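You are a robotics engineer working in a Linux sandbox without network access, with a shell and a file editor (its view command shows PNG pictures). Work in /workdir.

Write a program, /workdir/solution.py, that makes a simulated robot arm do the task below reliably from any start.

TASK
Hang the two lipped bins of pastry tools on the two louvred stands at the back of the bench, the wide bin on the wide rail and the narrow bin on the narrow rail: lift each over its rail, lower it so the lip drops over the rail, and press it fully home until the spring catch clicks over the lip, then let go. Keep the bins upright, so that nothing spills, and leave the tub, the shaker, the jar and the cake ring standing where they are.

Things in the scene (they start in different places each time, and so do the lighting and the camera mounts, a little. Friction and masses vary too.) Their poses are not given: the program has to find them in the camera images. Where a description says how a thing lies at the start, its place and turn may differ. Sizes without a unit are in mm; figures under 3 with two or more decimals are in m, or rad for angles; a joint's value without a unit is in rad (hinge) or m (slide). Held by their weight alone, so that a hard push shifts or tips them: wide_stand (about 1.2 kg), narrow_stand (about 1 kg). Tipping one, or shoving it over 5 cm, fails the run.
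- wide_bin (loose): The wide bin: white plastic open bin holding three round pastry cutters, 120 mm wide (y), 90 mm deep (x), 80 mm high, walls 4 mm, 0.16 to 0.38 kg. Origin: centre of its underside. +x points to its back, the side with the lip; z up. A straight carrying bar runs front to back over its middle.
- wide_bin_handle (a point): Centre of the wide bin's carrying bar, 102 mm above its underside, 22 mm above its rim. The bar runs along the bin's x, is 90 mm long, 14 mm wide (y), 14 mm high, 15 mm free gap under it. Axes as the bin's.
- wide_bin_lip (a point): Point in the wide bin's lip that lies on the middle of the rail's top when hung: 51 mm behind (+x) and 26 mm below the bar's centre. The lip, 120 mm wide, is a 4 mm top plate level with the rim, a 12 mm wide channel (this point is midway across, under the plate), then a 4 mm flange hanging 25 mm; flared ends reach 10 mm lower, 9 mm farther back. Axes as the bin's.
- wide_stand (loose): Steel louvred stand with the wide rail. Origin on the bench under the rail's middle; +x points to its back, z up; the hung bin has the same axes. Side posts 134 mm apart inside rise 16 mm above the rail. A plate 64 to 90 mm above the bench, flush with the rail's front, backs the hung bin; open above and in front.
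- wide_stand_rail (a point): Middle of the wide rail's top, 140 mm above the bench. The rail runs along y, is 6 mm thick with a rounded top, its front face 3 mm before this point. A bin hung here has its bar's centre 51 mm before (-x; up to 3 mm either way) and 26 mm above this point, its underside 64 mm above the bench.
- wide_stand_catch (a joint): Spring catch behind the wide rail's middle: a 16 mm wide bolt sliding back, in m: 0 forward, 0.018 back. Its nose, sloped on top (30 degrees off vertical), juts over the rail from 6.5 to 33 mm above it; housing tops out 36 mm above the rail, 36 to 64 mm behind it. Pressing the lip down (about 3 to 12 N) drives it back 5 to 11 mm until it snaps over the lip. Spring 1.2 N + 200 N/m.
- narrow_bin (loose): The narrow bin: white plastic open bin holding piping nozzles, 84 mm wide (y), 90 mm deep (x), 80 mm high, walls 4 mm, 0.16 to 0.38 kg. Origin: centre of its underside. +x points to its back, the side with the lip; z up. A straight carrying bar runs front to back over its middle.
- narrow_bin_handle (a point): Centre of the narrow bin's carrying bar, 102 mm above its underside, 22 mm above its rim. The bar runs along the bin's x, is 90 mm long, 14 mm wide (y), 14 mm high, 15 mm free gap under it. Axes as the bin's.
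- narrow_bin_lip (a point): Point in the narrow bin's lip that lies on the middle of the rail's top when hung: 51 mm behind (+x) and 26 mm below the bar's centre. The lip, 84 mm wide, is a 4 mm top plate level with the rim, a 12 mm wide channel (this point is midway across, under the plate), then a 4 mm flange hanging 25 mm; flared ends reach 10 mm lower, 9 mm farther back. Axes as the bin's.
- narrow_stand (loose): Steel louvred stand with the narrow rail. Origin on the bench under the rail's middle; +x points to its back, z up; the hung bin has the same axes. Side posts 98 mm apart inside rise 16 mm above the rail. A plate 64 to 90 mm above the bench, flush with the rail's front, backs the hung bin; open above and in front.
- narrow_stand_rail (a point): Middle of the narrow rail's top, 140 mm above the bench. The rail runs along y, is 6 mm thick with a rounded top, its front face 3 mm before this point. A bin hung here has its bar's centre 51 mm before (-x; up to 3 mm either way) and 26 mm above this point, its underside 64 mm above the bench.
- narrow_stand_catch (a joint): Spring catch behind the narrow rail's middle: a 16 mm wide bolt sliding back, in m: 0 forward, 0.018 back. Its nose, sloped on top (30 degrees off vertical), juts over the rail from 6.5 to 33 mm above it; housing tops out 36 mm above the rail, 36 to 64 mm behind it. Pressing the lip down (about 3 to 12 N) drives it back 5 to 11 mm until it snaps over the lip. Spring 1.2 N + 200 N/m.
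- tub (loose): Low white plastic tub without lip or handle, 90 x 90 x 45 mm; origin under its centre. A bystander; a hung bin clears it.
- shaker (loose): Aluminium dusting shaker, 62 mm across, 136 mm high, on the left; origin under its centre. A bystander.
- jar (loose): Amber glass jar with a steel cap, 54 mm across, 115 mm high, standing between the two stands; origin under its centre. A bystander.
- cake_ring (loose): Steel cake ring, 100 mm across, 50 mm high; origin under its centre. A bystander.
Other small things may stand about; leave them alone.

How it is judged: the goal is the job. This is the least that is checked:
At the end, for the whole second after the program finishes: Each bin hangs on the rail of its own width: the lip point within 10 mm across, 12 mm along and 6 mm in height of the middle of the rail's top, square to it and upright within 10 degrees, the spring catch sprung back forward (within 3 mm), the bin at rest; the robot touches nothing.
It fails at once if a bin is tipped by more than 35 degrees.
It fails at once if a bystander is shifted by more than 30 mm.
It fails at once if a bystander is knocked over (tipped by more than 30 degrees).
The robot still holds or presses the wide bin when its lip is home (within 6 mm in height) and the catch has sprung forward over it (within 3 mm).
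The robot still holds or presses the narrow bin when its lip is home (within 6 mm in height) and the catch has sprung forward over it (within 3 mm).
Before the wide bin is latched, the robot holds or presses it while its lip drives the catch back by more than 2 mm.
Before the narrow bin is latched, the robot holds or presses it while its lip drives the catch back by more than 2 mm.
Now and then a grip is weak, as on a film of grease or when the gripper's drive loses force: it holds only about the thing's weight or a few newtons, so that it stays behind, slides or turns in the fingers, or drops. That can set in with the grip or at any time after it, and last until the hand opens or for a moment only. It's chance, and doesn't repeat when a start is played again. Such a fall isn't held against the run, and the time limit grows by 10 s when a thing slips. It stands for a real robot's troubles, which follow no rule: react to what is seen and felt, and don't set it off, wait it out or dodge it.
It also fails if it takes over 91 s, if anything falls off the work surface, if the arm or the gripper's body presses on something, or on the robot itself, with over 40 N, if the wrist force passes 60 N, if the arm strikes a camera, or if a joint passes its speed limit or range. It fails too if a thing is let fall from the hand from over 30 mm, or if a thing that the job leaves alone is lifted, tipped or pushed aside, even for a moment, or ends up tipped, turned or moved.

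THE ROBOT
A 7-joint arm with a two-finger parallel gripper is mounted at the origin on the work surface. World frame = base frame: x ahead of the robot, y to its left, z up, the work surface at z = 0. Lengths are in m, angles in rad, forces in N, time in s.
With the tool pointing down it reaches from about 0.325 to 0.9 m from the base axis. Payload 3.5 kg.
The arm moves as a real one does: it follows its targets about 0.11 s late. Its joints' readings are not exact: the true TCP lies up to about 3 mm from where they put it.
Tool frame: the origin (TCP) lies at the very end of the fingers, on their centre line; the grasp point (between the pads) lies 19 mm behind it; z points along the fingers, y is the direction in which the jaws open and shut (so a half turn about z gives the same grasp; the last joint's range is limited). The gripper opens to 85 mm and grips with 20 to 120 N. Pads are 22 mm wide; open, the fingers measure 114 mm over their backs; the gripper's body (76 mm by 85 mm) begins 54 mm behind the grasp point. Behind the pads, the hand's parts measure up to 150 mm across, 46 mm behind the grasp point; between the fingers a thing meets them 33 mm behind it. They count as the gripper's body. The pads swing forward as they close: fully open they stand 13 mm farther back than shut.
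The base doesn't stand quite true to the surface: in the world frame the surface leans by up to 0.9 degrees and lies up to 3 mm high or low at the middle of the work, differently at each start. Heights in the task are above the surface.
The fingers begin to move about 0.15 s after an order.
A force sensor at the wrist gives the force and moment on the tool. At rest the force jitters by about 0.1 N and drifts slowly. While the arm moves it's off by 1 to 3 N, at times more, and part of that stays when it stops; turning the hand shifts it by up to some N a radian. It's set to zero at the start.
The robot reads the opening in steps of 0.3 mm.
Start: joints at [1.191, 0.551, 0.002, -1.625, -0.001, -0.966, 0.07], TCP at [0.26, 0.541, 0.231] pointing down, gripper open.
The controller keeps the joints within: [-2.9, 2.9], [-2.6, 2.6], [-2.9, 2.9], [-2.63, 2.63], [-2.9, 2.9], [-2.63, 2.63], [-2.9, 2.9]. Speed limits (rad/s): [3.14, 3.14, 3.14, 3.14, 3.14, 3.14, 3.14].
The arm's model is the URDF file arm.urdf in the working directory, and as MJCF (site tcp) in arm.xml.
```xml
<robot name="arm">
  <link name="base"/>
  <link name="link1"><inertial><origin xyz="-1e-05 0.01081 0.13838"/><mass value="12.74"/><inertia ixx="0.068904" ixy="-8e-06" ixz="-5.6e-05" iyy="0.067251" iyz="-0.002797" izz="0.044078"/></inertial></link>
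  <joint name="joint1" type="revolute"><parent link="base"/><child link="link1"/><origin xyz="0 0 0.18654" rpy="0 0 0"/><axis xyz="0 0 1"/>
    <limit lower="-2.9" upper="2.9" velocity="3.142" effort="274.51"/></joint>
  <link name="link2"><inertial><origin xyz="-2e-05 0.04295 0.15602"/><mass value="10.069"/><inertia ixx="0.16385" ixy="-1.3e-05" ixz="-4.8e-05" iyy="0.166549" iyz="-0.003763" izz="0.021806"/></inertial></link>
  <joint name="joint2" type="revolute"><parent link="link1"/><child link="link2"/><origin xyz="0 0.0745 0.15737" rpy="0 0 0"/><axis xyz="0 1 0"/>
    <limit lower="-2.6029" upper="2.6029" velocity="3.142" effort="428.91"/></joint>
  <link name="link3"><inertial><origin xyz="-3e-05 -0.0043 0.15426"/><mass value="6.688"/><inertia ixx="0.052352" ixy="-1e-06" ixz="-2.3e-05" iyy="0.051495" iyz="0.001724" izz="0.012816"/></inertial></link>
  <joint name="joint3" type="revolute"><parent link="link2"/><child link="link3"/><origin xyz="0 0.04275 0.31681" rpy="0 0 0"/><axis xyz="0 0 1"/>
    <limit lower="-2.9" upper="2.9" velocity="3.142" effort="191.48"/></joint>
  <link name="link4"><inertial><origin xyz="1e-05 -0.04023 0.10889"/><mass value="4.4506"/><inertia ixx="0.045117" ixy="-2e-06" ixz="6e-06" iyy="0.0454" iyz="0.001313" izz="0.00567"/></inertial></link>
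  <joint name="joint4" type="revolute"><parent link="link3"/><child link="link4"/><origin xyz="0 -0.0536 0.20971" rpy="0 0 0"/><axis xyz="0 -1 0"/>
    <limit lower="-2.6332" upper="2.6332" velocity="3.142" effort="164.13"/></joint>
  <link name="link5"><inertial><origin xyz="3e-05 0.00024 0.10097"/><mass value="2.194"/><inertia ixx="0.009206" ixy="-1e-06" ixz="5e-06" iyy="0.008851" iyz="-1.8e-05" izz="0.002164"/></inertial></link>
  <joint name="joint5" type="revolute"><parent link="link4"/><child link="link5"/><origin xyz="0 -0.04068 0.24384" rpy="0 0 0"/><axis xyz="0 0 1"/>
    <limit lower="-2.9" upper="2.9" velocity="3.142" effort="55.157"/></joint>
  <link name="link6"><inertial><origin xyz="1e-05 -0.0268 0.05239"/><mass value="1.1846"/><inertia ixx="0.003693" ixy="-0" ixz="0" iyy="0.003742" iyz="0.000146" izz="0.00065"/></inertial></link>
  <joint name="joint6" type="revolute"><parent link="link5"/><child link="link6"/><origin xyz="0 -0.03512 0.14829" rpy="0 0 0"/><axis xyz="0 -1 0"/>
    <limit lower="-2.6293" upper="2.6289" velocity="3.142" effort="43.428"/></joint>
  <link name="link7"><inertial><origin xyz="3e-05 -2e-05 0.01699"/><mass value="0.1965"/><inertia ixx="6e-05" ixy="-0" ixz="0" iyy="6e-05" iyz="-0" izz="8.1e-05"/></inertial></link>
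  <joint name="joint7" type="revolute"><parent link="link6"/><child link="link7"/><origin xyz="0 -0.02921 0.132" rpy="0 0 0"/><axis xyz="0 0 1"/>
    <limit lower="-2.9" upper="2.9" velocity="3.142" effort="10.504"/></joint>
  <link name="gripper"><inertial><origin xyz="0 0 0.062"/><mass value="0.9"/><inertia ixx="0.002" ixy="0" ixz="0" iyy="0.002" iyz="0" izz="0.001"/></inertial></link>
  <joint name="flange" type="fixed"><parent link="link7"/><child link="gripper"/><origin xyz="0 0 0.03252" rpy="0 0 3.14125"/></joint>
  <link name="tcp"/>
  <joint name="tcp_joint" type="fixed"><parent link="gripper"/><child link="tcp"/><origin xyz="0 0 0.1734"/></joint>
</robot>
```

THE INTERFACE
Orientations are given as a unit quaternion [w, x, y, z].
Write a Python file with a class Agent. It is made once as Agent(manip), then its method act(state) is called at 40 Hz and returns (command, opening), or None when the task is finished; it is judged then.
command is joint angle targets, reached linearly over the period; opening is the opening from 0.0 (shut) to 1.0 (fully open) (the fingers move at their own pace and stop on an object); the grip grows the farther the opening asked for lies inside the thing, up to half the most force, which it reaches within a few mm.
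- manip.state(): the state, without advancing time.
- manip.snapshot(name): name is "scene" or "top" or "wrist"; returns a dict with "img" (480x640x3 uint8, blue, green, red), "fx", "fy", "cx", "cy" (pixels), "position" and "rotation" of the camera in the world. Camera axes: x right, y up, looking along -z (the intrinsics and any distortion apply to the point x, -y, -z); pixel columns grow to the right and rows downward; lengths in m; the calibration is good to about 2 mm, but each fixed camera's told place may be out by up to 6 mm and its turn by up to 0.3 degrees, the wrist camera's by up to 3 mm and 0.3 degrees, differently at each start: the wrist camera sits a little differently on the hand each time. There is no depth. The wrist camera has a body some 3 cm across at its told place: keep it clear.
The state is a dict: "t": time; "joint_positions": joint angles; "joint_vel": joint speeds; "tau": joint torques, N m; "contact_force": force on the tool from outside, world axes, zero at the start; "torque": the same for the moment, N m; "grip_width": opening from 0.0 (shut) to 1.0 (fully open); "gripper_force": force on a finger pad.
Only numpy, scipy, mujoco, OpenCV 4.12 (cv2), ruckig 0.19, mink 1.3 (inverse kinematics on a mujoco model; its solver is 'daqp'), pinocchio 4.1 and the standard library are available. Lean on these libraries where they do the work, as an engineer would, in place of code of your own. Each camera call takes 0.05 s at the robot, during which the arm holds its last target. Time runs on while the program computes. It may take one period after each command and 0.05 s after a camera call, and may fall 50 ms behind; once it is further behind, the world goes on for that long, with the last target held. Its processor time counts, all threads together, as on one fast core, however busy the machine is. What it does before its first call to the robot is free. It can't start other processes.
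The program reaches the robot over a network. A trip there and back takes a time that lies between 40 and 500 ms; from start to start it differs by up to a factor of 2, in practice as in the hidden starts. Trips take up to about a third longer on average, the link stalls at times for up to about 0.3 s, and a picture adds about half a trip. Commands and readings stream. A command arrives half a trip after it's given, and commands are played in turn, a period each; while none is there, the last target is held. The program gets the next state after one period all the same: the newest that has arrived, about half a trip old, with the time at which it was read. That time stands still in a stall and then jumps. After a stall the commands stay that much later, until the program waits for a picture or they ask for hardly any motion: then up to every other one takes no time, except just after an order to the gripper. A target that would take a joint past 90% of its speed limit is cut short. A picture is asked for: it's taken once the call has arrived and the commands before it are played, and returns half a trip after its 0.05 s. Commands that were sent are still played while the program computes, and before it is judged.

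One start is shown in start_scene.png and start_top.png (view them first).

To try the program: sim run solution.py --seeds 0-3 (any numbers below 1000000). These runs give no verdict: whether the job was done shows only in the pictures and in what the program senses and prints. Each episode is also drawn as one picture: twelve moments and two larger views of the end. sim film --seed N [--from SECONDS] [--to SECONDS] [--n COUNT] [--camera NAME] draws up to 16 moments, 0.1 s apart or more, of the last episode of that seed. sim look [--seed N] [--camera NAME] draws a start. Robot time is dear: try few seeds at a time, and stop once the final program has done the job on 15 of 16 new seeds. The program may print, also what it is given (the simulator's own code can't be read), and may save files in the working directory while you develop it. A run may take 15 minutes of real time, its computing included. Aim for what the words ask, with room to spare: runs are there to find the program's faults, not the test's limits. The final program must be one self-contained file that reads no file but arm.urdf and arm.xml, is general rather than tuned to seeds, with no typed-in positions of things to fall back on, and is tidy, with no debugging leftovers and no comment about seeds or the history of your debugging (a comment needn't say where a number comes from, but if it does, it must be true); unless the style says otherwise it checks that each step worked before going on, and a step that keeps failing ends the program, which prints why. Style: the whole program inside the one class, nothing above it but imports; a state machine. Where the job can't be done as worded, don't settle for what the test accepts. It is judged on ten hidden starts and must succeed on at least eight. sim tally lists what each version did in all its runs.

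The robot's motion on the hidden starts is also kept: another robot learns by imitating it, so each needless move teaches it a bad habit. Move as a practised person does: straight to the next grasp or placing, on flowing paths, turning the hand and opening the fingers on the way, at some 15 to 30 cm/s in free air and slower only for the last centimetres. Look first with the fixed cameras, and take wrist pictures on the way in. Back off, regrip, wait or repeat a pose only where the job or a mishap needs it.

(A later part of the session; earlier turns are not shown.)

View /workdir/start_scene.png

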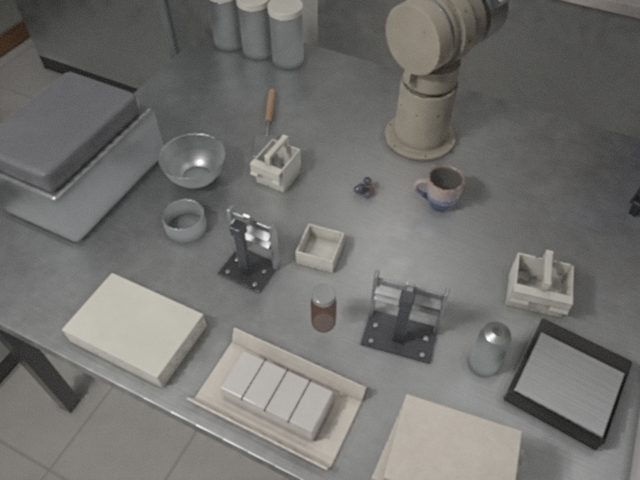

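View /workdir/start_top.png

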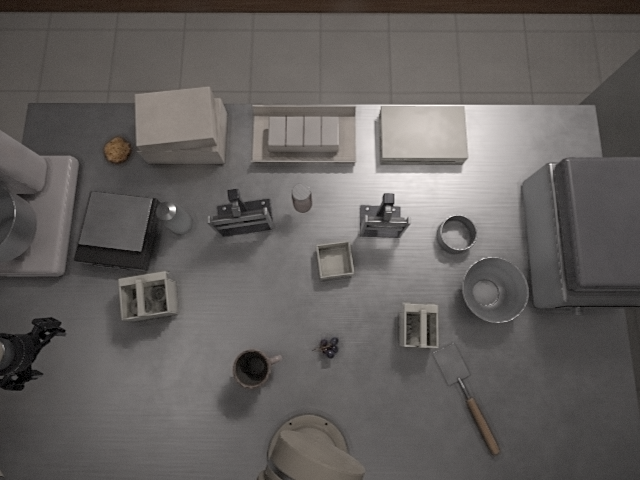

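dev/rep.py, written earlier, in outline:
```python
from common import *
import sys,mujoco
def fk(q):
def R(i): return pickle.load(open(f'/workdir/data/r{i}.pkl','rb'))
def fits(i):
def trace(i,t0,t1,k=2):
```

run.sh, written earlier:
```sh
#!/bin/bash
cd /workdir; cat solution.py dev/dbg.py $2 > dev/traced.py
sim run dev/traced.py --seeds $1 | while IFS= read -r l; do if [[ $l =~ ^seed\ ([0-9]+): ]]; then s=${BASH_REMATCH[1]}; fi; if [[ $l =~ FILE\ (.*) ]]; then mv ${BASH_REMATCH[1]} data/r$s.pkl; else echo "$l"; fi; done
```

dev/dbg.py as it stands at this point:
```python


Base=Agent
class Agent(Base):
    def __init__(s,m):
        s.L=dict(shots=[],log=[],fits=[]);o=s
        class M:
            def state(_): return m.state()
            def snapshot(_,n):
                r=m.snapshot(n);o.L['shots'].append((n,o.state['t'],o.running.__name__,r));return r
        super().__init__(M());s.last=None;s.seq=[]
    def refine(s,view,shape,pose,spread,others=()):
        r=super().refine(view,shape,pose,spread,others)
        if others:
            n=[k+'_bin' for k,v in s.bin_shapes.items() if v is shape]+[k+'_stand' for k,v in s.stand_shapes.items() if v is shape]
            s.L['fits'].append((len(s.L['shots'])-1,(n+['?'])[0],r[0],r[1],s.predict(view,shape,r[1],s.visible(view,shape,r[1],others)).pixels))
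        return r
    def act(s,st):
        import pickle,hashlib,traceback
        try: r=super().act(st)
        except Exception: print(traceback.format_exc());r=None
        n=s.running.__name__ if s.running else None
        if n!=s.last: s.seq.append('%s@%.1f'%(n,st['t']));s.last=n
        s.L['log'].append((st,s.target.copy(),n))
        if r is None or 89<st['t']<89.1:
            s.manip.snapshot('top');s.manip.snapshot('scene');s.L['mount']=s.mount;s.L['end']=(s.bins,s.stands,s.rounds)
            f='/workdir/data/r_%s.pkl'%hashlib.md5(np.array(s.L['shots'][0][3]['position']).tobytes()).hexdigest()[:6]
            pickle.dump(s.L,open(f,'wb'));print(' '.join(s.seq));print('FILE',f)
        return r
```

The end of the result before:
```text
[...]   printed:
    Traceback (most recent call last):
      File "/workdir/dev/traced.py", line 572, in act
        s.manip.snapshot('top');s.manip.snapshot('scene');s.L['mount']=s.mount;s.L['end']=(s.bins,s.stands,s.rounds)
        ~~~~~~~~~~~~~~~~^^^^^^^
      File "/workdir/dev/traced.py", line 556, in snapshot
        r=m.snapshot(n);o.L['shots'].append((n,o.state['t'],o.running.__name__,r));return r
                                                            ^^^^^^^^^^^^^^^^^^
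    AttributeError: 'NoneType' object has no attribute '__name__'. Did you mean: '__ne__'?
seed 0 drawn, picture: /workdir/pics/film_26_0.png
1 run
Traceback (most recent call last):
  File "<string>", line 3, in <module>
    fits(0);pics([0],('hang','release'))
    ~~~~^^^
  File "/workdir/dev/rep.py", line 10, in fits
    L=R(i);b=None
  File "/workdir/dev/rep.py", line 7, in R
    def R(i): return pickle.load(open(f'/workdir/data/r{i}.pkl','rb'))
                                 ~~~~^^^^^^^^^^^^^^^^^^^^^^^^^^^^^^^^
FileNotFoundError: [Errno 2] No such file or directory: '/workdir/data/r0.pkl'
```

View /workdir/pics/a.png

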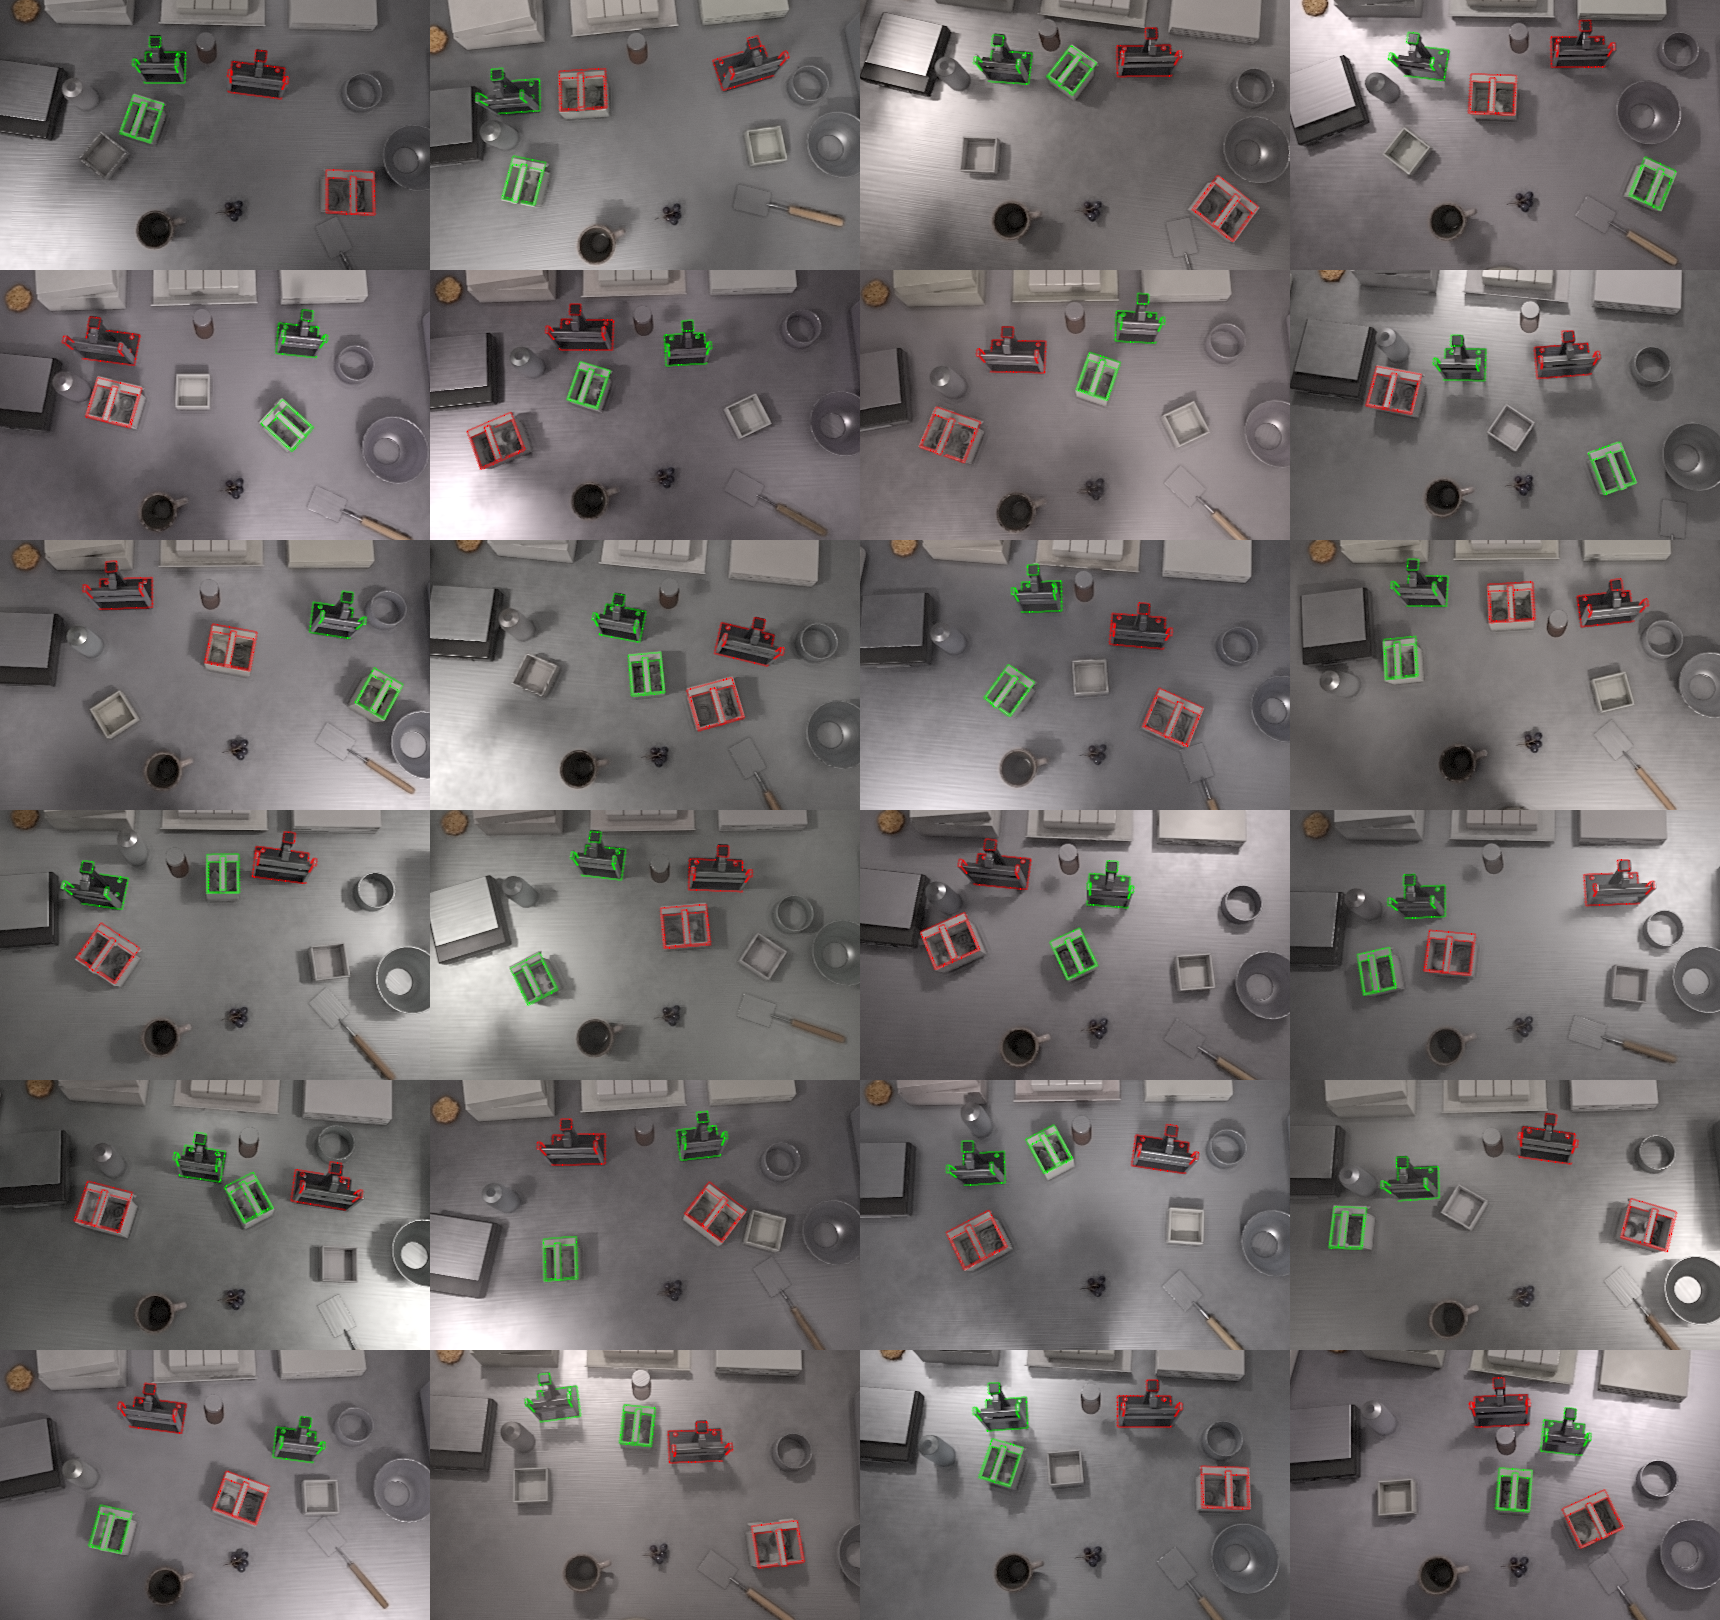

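```bash
cd /workdir/dev; sed -i "s/o.running.__name__,r/getattr(o.running,'__name__','end'),r/" dbg.py; ./run.sh 2; python -c "
from rep import *
fits(2);pics([2],('hang','release'))
t=[s['t'] for s,T,n in R(2)['log'] if n=='hang'][0];trace(2,t-3.2,t+.5,4);trace(2,t+.8,t+4.2)"
```

View /workdir/pics/a.png

```text
seed 2: ran (20.54 s, 1.12 s of it while the program computed)
  peaks (forces smoothed over 0.04 s; joint_speed as a share of its limit): {'wrist_N': 17.39, 'joint_speed': 0.22}
  printed:
    survey@0.0 approach@0.0 grasp@4.2 carry@6.3 hang@8.4 release@11.3 approach@12.3 grasp@15.6 carry@17.7 None@18.6
seed 2 drawn, picture: /workdir/pics/film_27_2.png
1 run
2 3 4.2 approach narrow_bin 0.96 [608.5  48.2   0.9] [  0.5  -0.3 -29.3] bar in hand [ 26.6  -4.8 -87.2] [ 0.4 -0.3 -1.1]
2 4 8.5 hang narrow_bin 0.83 [509.3 220.5 141.1] [-0.3  0.6  3.6] bar in hand [-11.8   1.0  19.1] [-0.3  0.6 -0.0]
2 4 8.5 hang narrow_stand 0.80 [587.3 221.4   2.0] [ 0.2 -0.2  1.6] lip [-25.4   4.1  74.7] [-0.5  0.8  2.0]
2 5 11.3 hang narrow_bin 0.78 [537.5 219.4  66.3] [ 0.0 -0.9  1.7] bar in hand [-11.5   0.9  19.6] [-0.4 -0.1  0.1]
2 5 11.3 hang narrow_stand 0.77 [590.1 222.4   3.1] [0.3 0.2 1.5] lip [-3.4 -0.8  0.0] [-0.2 -1.1  0.2]
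2 7 15.6 approach wide_bin 0.93 [ 306.9 -373.6   -4.1] [  0.4  -0.3 -32.5] bar in hand [ 24.2  -8.5 -93.0] [ 0.4 -0.2 -1.0]
5.30 grasp [618.2  42.0  90.1] [608.9  48.2 140.0] [-0.4  0.2 -2.0] [-0.2 -0.0 -0.0] 0.499 0.0
5.38 grasp [618.3  41.9  85.9] [612.7  44.4 122.1] [-0.3  1.0 -1.7] [-0.2 -0.1 -0.0] 0.499 0.0
5.50 grasp [618.3  41.9  84.2] [616.5  42.2 103.5] [-1.7 -0.3 -0.8] [-0.2 -0.2 -0.0] 0.499 0.0
5.60 grasp [618.3  41.9  84.0] [617.6  42.0  94.1] [-0.6  1.0  0.0] [-0.0  0.1  0.0] 0.499 0.0
5.67 grasp [618.3  41.9  84.0] [618.1  42.2  90.4] [-0.0 -0.4 -1.0] [-0.0  0.1 -0.0] 0.499 0.0
5.78 grasp [618.3  41.9  84.0] [618.6  42.3  86.3] [-0.3 -0.1  0.3] [-0.0  0.1 -0.1] 0.499 0.0
5.90 grasp [618.3  41.9  84.0] [618.7  42.4  84.8] [-0.2 -0.3  0.1] [ 0.0  0.2 -0.0] 0.499 0.0
5.99 grasp [618.3  41.9  84.0] [618.8  42.1  84.8] [-0.4 -0.1  0.1] [-0.1  0.1 -0.0] 0.483 0.0
6.11 grasp [618.3  41.9  84.0] [618.7  42.1  84.7] [-0.4 -0.0  0.0] [-0.0  0.2  0.0] 0.287 0.0
6.20 grasp [618.3  41.9  84.0] [618.9  42.2  84.8] [-0.9  0.4 -0.8] [-0.2  2.1 -0.2] 0.152 59.3
6.30 carry [618.3  41.9  84.0] [619.0  42.2  84.6] [0.2 0.7 3.1] [1.5 0.1 0.1] 0.152 60.0
6.40 carry [618.3  41.9  85.6] [619.0  42.2  84.6] [-0.7  0.6  5.5] [1.8 1.0 0.1] 0.152 60.3
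6.50 carry [618.3  41.9  93.5] [619.0  42.2  84.6] [-0.9  1.0  6.5] [2.3 1.5 0.1] 0.152 60.3
6.60 carry [618.3  41.9 110.9] [619.0  42.2  84.6] [-0.8  0.9  6.2] [2.3 1.2 0.1] 0.152 60.3
6.69 carry [618.3  42.0 135.9] [617.0  41.9  84.9] [-0.0  0.2 -4.4] [-0.0 -0.1 -0.0] 0.152 59.2
6.80 carry [618.2  42.1 163.8] [615.1  41.5  94.3] [ 1.6  1.0 -3.9] [-0.2  0.2 -0.1] 0.152 59.2
6.90 carry [617.9  42.5 191.8] [616.7  41.8 115.1] [-0.4 -0.4 -1.6] [ 0.0 -0.2 -0.0] 0.152 59.2
6.97 carry [617.4  43.6 219.7] [617.2  41.7 132.5] [ 0.1 -0.4 -2.6] [-0.0 -0.0 -0.0] 0.152 59.2
7.10 carry [615.7  46.8 247.3] [617.8  41.7 170.5] [ 0.5  0.6 -0.9] [ 0.0 -0.1 -0.0] 0.152 59.2
7.19 carry [611.1  55.2 268.7] [617.6  41.6 196.5] [ 0.9 -0.3 -2.3] [-0.3 -0.0 -0.0] 0.152 59.2
7.30 carry [602.3  71.6 280.1] [616.6  42.8 226.8] [ 0.8 -0.6 -0.5] [-0.3 -0.1 -0.0] 0.152 59.2
7.37 carry [589.6  95.3 283.0] [615.5  44.9 245.0] [-1.3 -0.5 -1.3] [-0.7 -0.2  0.0] 0.152 59.2
7.47 carry [576.3 120.0 283.0] [611.7  53.2 269.4] [ 1.2 -2.6 -0.2] [-1.0 -0.6 -0.0] 0.152 59.2
7.61 carry [563.1 144.6 283.0] [599.6  77.3 283.0] [ 1.3 -1.8  1.8] [-0.7 -0.7  0.0] 0.152 59.2
7.67 carry [549.8 169.3 283.0] [591.3  91.7 284.3] [ 1.3  0.0 -0.9] [ 0.1  0.0 -0.0] 0.152 59.2
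7.78 carry [536.6 193.8 281.9] [576.0 118.3 284.2] [-1.7  0.6 -3.3] [-0.1 -0.1 -0.0] 0.152 59.2
7.90 carry [526.7 212.3 276.5] [559.3 149.3 284.2] [-2.9 -2.3 -1.4] [ 0.1 -0.0  0.0] 0.152 59.2
7.99 carry [522.5 220.1 261.8] [547.3 171.9 284.2] [-2.3  1.5 -0.9] [ 0.0 -0.0 -0.1] 0.152 59.2
8.10 carry [521.8 221.4 241.2] [533.8 198.1 282.6] [1.1 0.7 1.7] [1.1 0.6 0.0] 0.152 59.2
8.21 carry [521.8 221.4 228.0] [525.4 215.7 275.4] [-2.3  0.8 -0.8] [ 1.4  1.0 -0.0] 0.152 59.3
8.30 carry [521.8 221.4 223.5] [523.0 220.7 260.0] [-0.8  1.3 -1.1] [ 0.8  0.0 -0.0] 0.152 59.3
8.39 carry [521.8 221.4 223.0] [521.0 220.6 240.8] [ 0.9  0.1 -4.3] [ 0.1  0.1 -0.0] 0.152 59.2
8.50 hang [521.8 221.4 223.0] [520.4 220.0 227.0] [ 0.0 -1.3 -3.6] [-0.1  0.1 -0.0] 0.152 59.2
8.88 hang [522.4 221.4 223.0] [522.2 221.3 223.9] [-0.2 -0.2 -2.0] [ 0.2 -0.1  0.0] 0.152 59.2
9.24 hang [547.4 218.8 207.5] [527.5 221.8 222.9] [-0.8  0.8 -2.4] [ 0.3  1.0 -0.0] 0.152 59.2
9.29 hang [547.6 218.8 201.7] [532.7 221.4 222.2] [-0.1 -0.0 -1.4] [0.2 0.4 0.0] 0.152 59.2
9.32 hang [547.6 218.8 197.1] [536.6 220.9 221.2] [ 1.1  0.5 -1.4] [ 0.4 -0.7 -0.1] 0.152 59.2
9.37 hang [547.6 218.8 193.9] [541.0 220.0 218.9] [ 0.8  0.3 -1.0] [ 0.0 -0.7 -0.1] 0.152 59.2
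9.43 hang [547.6 218.8 191.5] [545.6 219.1 214.2] [ 1.1  0.6 -0.6] [-0.2 -0.9  0.0] 0.152 59.2
9.50 hang [547.6 218.8 189.4] [548.2 218.6 206.0] [ 0.7 -1.3 -2.8] [ 0.0 -1.1 -0.0] 0.152 59.2
9.54 hang [547.6 218.8 187.4] [547.8 218.5 201.1] [ 1.1 -0.6 -3.8] [ 0.1 -0.4 -0.2] 0.152 59.2
9.59 hang [547.6 218.9 185.4] [546.7 218.2 196.1] [-0.6 -1.4 -3.4] [-0.1  0.6 -0.0] 0.152 59.2
9.62 hang [547.6 218.9 183.4] [546.4 218.2 194.3] [-0.9 -0.7 -3.5] [-0.2  0.5  0.0] 0.152 59.2
9.62 hang [547.6 218.9 181.4] [546.4 218.2 194.3] [-0.9 -0.7 -3.5] [-0.2  0.5  0.0] 0.152 59.2
9.75 hang [547.6 218.9 179.4] [546.9 218.5 189.2] [-1.3 -0.7 -0.8] [-0.4  3.2  0.0] 0.152 59.4
9.79 hang [547.6 218.9 177.4] [547.2 218.7 188.4] [-2.0 -0.6 -0.6] [-0.3  3.3 -0.0] 0.152 59.5
9.85 hang [547.6 218.9 175.4] [547.3 218.8 187.6] [-2.4 -0.2 -0.4] [-0.3  4.0 -0.0] 0.152 59.5
9.90 hang [547.7 218.9 173.4] [547.7 218.9 187.1] [-2.3 -0.7  0.5] [-0.6  3.9 -0.1] 0.152 59.5
9.95 hang [547.7 218.9 171.4] [548.0 219.1 185.7] [-2.4 -0.7  0.4] [-0.2  4.1 -0.0] 0.152 59.5
9.98 hang [547.7 218.9 169.4] [547.9 219.1 184.3] [-3.0 -0.2  0.9] [-0.1  4.5  0.0] 0.152 59.6
10.02 hang [547.7 218.9 167.4] [547.6 219.1 182.7] [-3.4  0.4  1.4] [-0.2  4.9  0.1] 0.152 59.6
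10.08 hang [547.7 218.9 165.4] [547.4 219.0 179.7] [-3.5 -0.2 -0.7] [-0.0  7.1  0.1] 0.152 59.3
10.15 hang [547.7 218.9 163.4] [547.1 218.9 176.4] [-2.6 -0.0 -2.2] [-0.1  4.9 -0.0] 0.152 59.3
10.20 hang [547.7 218.9 161.4] [547.4 218.9 174.4] [-2.4 -1.0 -1.7] [-0.3  3.7  0.1] 0.152 59.3
10.25 hang [547.7 218.9 159.4] [547.9 219.1 172.5] [-0.7 -1.3 -0.6] [-0.3  0.6  0.1] 0.152 59.4
10.28 hang [547.7 218.9 157.4] [548.5 219.3 171.5] [-0.2 -0.4 -0.1] [-0.3 -0.4  0.0] 0.152 59.5
10.35 hang [547.7 218.9 155.4] [549.3 219.5 169.3] [ 0.7 -0.4  1.5] [-0.3 -4.0 -0.0] 0.152 59.7
10.38 hang [547.7 219.0 153.5] [549.8 219.7 168.2] [1.4 0.1 1.4] [ 0.0 -6.0 -0.1] 0.152 59.7
10.44 hang [547.7 219.0 151.7] [549.9 219.7 165.9] [ 2.4 -0.0 -0.3] [ 0.5 -7.3 -0.2] 0.152 59.5
10.50 hang [547.7 219.0 150.1] [549.1 219.5 163.2] [ 1.7  0.2 -0.1] [ 0.6 -5.7 -0.0] 0.152 59.5
10.53 hang [547.7 219.0 148.8] [548.6 219.3 161.7] [ 1.6  0.6 -1.1] [ 0.5 -5.1  0.0] 0.152 59.4
10.59 hang [547.7 219.0 147.9] [548.3 219.1 159.1] [ 1.6 -0.0 -0.7] [ 0.3 -5.3  0.0] 0.152 59.4
10.65 hang [547.7 219.0 147.4] [548.3 219.0 156.8] [ 2.6  0.2 -1.1] [ 0.1 -5.8  0.0] 0.152 59.4
10.69 hang [547.8 219.0 147.1] [548.3 219.1 155.1] [ 2.8  1.0 -0.4] [ 0.2 -6.1 -0.0] 0.152 59.4
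10.75 hang [547.8 219.0 147.0] [548.3 219.1 152.9] [ 2.7  0.5 -0.6] [ 0.3 -6.3 -0.0] 0.152 59.5
10.80 hang [547.8 219.0 147.0] [548.0 219.0 151.1] [ 1.0 -0.3 -1.0] [ 0.1 -3.1 -0.0] 0.152 59.3
10.84 hang [547.8 219.0 147.0] [547.4 218.8 149.7] [-1.8 -0.8  2.9] [ 0.8 -2.9  0.4] 0.152 60.0
10.90 hang [547.8 219.0 147.0] [547.3 218.8 149.2] [-3.4 -0.2 11.6] [0.5 0.6 0.0] 0.152 61.1
10.95 hang [547.8 219.0 147.0] [547.2 218.8 149.0] [-5.2 -0.5 15.3] [ 0.4  3.0 -0.0] 0.152 61.6
10.98 hang [547.8 219.0 147.0] [547.1 218.8 148.8] [-5.9 -0.2 17.0] [0.4 3.0 0.1] 0.152 61.9
11.05 hang [547.8 219.0 147.0] [547.5 218.8 148.9] [-5.1 -0.4 16.4] [-0.0  2.3 -0.0] 0.152 61.8
11.09 hang [547.8 219.0 147.0] [547.6 218.8 148.8] [-5.4 -0.6 16.8] [-0.3  2.2  0.1] 0.152 61.9
11.15 hang [547.8 219.0 147.0] [547.6 218.8 148.8] [-5.2 -0.7 16.2] [-0.5  2.4  0.0] 0.152 61.8
11.19 hang [547.8 219.0 147.0] [547.6 218.8 148.8] [-5.2 -0.7 16.7] [-0.4  2.5  0.1] 0.152 61.8
11.24 hang [547.8 219.0 147.0] [547.6 218.8 148.8] [-5.3 -0.7 16.8] [-0.4  2.4  0.1] 0.152 61.8
11.28 hang [547.8 219.0 147.0] [547.6 218.8 148.8] [-5.3 -0.5 16.6] [-0.3  2.4  0.1] 0.152 61.8
11.35 release [547.8 219.0 147.0] [547.6 218.8 148.8] [-5.3 -0.7 16.8] [-0.4  2.4  0.1] 0.152 61.8
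11.68 release [547.8 219.0 147.0] [547.6 218.8 148.8] [-5.3 -0.8 16.6] [-0.4  2.5  0.1] 0.152 61.8
11.72 release [547.8 219.0 147.0] [547.6 218.8 148.8] [-5.2 -0.7 16.7] [-0.4  2.5  0.1] 0.152 61.8
11.79 release [547.8 219.0 147.0] [547.6 218.8 148.8] [-5.3 -0.6 16.7] [-0.4  2.5  0.0] 0.152 61.8
11.82 release [547.8 219.0 147.0] [547.6 218.8 148.8] [-5.3 -0.7 16.7] [-0.3  2.4  0.0] 0.152 61.8
11.88 release [547.8 219.0 147.0] [547.6 218.8 148.8] [-5.3 -0.7 16.6] [-0.4  2.4  0.1] 0.152 61.8
11.93 release [547.8 219.0 147.0] [547.9 219.0 148.6] [1.3 0.4 1.5] [ 0.5 -0.8  0.0] 0.180 0.0
11.97 release [547.8 219.0 147.0] [547.3 218.9 147.3] [0.6 0.4 0.1] [ 0.1 -0.2  0.0] 0.248 0.0
12.02 release [547.8 219.0 147.0] [546.7 218.6 146.6] [-0.7 -0.1 -0.5] [-0.1  0.5 -0.0] 0.323 0.0
12.07 release [547.8 219.0 147.0] [546.9 218.6 146.7] [0.1 0.0 0.2] [-0.0  0.1  0.0] 0.423 0.0
12.13 release [547.8 219.0 147.0] [546.9 218.7 146.5] [ 0.0 -0.0 -0.5] [-0.0  0.2  0.0] 0.495 0.0
12.18 release [547.8 219.0 147.0] [546.9 218.7 146.5] [ 0.1 -0.1 -0.1] [-0.0  0.2 -0.0] 0.499 0.0
12.24 release [547.8 219.0 147.0] [547.1 218.7 146.7] [ 0.1 -0.3  0.0] [-0.1  0.1 -0.1] 0.499 0.0
12.28 release [547.8 219.0 147.0] [547.0 218.7 146.6] [-0.2 -0.3  0.1] [-0.0  0.2  0.0] 0.499 0.0
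12.32 approach [547.8 219.0 147.0] [547.0 218.7 146.5] [-0.2 -0.1 -0.1] [ 0.0  0.3 -0.0] 0.499 0.0
12.57 approach [547.8 219.0 147.3] [547.1 218.7 146.6] [ 0.0 -0.2 -0.1] [-0.1  0.2  0.0] 0.499 0.0
```

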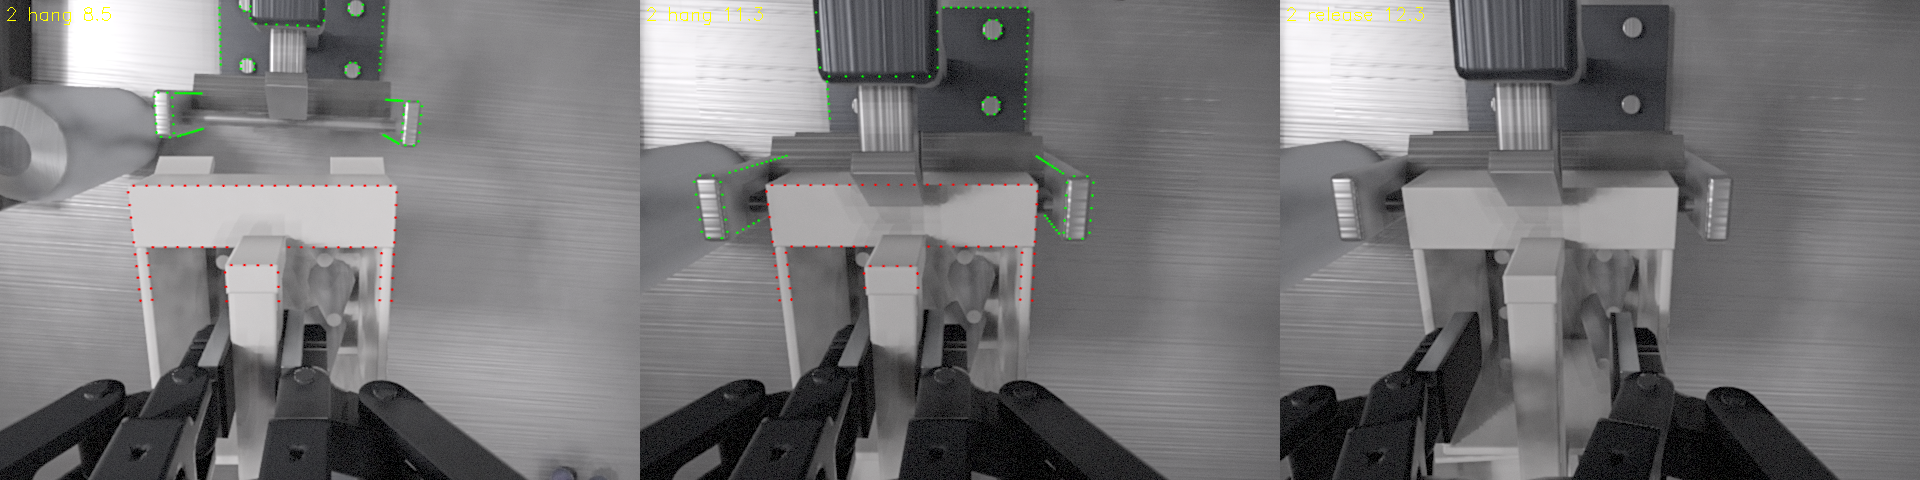

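```bash
cd /workdir/dev; python -c "
from rep import *
trace(2,17.4,19)
L=R(2);f=[f for f in L['fits'] if f[0]==5 and 'stand' in f[1]][0];c=L['shots'][5][3]
for z in (173,170,146.5): print(z,[(x,proj(c,(f[3]@[x/1e3,0,z/1e3,1])[:3]).round(0)[1].item()) for x in (2,15.6,17.3,20,22,24)])
g=c['img'][130:215,230:265].mean((1,2));print([(130+i+.5,round(x)) for i,x in enumerate(np.diff(g)) if abs(x)>4])
"; sim film --seed 2 --from 9.4 --to 12.4 --n 8
```

View /workdir/pics/film_27_2.png

```text
17.40 grasp [ 316.4 -380.3   78.9] [ 316.9 -380.2   79.1] [-0.4  0.0  0.0] [0.0 0.2 0.0] 0.495 0.0
17.43 grasp [ 316.4 -380.3   78.9] [ 316.9 -380.3   79.1] [-0.4  0.0 -0.2] [0.1 0.1 0.0] 0.459 0.0
17.50 grasp [ 316.4 -380.3   78.9] [ 316.8 -380.4   79.1] [-0.2 -0.2 -0.3] [ 0.0  0.3 -0.0] 0.331 0.0
17.54 grasp [ 316.4 -380.3   78.9] [ 316.7 -380.4   79.1] [-0.2 -0.0 -0.1] [ 0.1  0.2 -0.1] 0.256 0.0
17.59 grasp [ 316.4 -380.3   78.9] [ 316.7 -380.4   79.2] [-0.0 -0.1 -0.1] [ 0.0  0.2 -0.0] 0.168 0.1
17.63 grasp [ 316.4 -380.3   78.9] [ 317.0 -380.8   79.4] [ 1.1 -1.7 -0.2] [-1.3 -2.4  0.2] 0.152 58.7
17.69 grasp [ 316.4 -380.3   78.9] [ 316.9 -380.6   79.3] [0.3 0.6 5.5] [ 1.6 -0.9  0.1] 0.152 59.5
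17.75 carry [ 316.4 -380.3   79.0] [ 316.9 -380.6   79.3] [-0.4  0.4  4.5] [ 1.1  0.3 -0.1] 0.152 59.3
17.79 carry [ 316.4 -380.3   79.8] [ 316.9 -380.6   79.3] [0.3 0.2 3.5] [ 0.9 -1.1  0.2] 0.152 59.3
17.85 carry [ 316.4 -380.3   81.8] [ 316.9 -380.6   79.3] [-0.2 -0.1 -1.4] [-0.1  0.3  0.1] 0.156 45.2
17.90 carry [ 316.4 -380.3   85.7] [ 316.8 -380.6   79.1] [-0.0 -0.1  2.5] [ 0.3 -0.7  0.1] 0.160 24.8
17.95 carry [ 316.4 -380.3   91.9] [ 316.8 -380.6   79.0] [ 0.3 -0.2  2.1] [ 0.1 -1.2  0.1] 0.160 22.5
18.00 carry [ 316.4 -380.3  100.6] [ 316.8 -380.6   79.0] [ 0.6 -0.2  1.5] [-0.1 -1.5  0.2] 0.160 22.2
18.05 carry [ 316.4 -380.3  111.6] [ 316.6 -380.4   79.1] [ 0.7 -1.1 -1.1] [-1.0 -0.8 -0.1] 0.160 21.8
18.10 carry [ 316.5 -380.3  124.1] [ 315.4 -379.2   79.8] [-0.1  0.6 -3.1] [-0.2  0.1  0.0] 0.160 21.3
18.14 carry [ 316.5 -380.3  137.7] [ 314.6 -378.4   82.0] [-0.1  0.7 -3.3] [-0.0  0.5  0.0] 0.160 19.8
18.20 carry [ 316.6 -380.2  151.7] [ 314.4 -378.2   88.0] [ 0.2 -1.2 -2.5] [-0.5  0.7  0.0] 0.160 16.4
18.25 carry [ 316.7 -380.1  165.7] [ 314.7 -378.5   96.1] [ 0.5  0.3 -1.8] [-0.5  0.5 -0.0] 0.160 12.5
18.30 carry [ 316.8 -380.0  179.7] [ 315.0 -378.8  106.5] [-0.0  0.2  0.3] [-0.2  0.1 -0.0] 0.144 0.0
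18.34 carry [ 317.1 -379.8  193.6] [ 315.3 -378.9  116.5] [ 2.0 -1.4 -1.0] [-0.0  0.1  0.0] 0.064 0.0
18.39 carry [ 317.4 -379.5  205.7] [ 315.5 -379.1  129.8] [-0.0 -2.6 -1.5] [ 0.1  0.1 -0.0] 0.004 0.0
18.44 carry [ 317.7 -379.3  213.0] [ 315.7 -379.4  143.9] [0.4 1.8 0.7] [0.1 0.1 0.0] 0.000 0.0
18.50 carry [ 317.8 -379.2  215.3] [ 315.9 -379.6  160.6] [ 1.1  2.1 -1.1] [-0.0  0.2 -0.1] 0.000 0.0
18.53 carry [ 317.9 -379.2  215.4] [ 315.9 -379.7  170.1] [ 0.3  2.0 -2.6] [ 0.0  0.2 -0.0] 0.000 0.0
173 [(2, 221.0), (15.6, 166.0), (17.3, 159.0), (20, 148.0), (22, 140.0), (24, 131.0)]
170 [(2, 218.0), (15.6, 165.0), (17.3, 158.0), (20, 147.0), (22, 139.0), (24, 131.0)]
146.5 [(2, 200.0), (15.6, 155.0), (17.3, 150.0), (20, 140.0), (22, 133.0), (24, 126.0)]
[(132.5, -5), (133.5, -7), (149.5, -8), (150.5, -20), (151.5, -8), (152.5, 10), (157.5, 5), (160.5, -5), (163.5, 4), (168.5, -5), (169.5, -5), (170.5, 6), (171.5, 24), (172.5, 6), (173.5, -27), (174.5, -9), (205.5, 13), (206.5, 14)]
picture: /workdir/dev/pics/part_0_2.png
```

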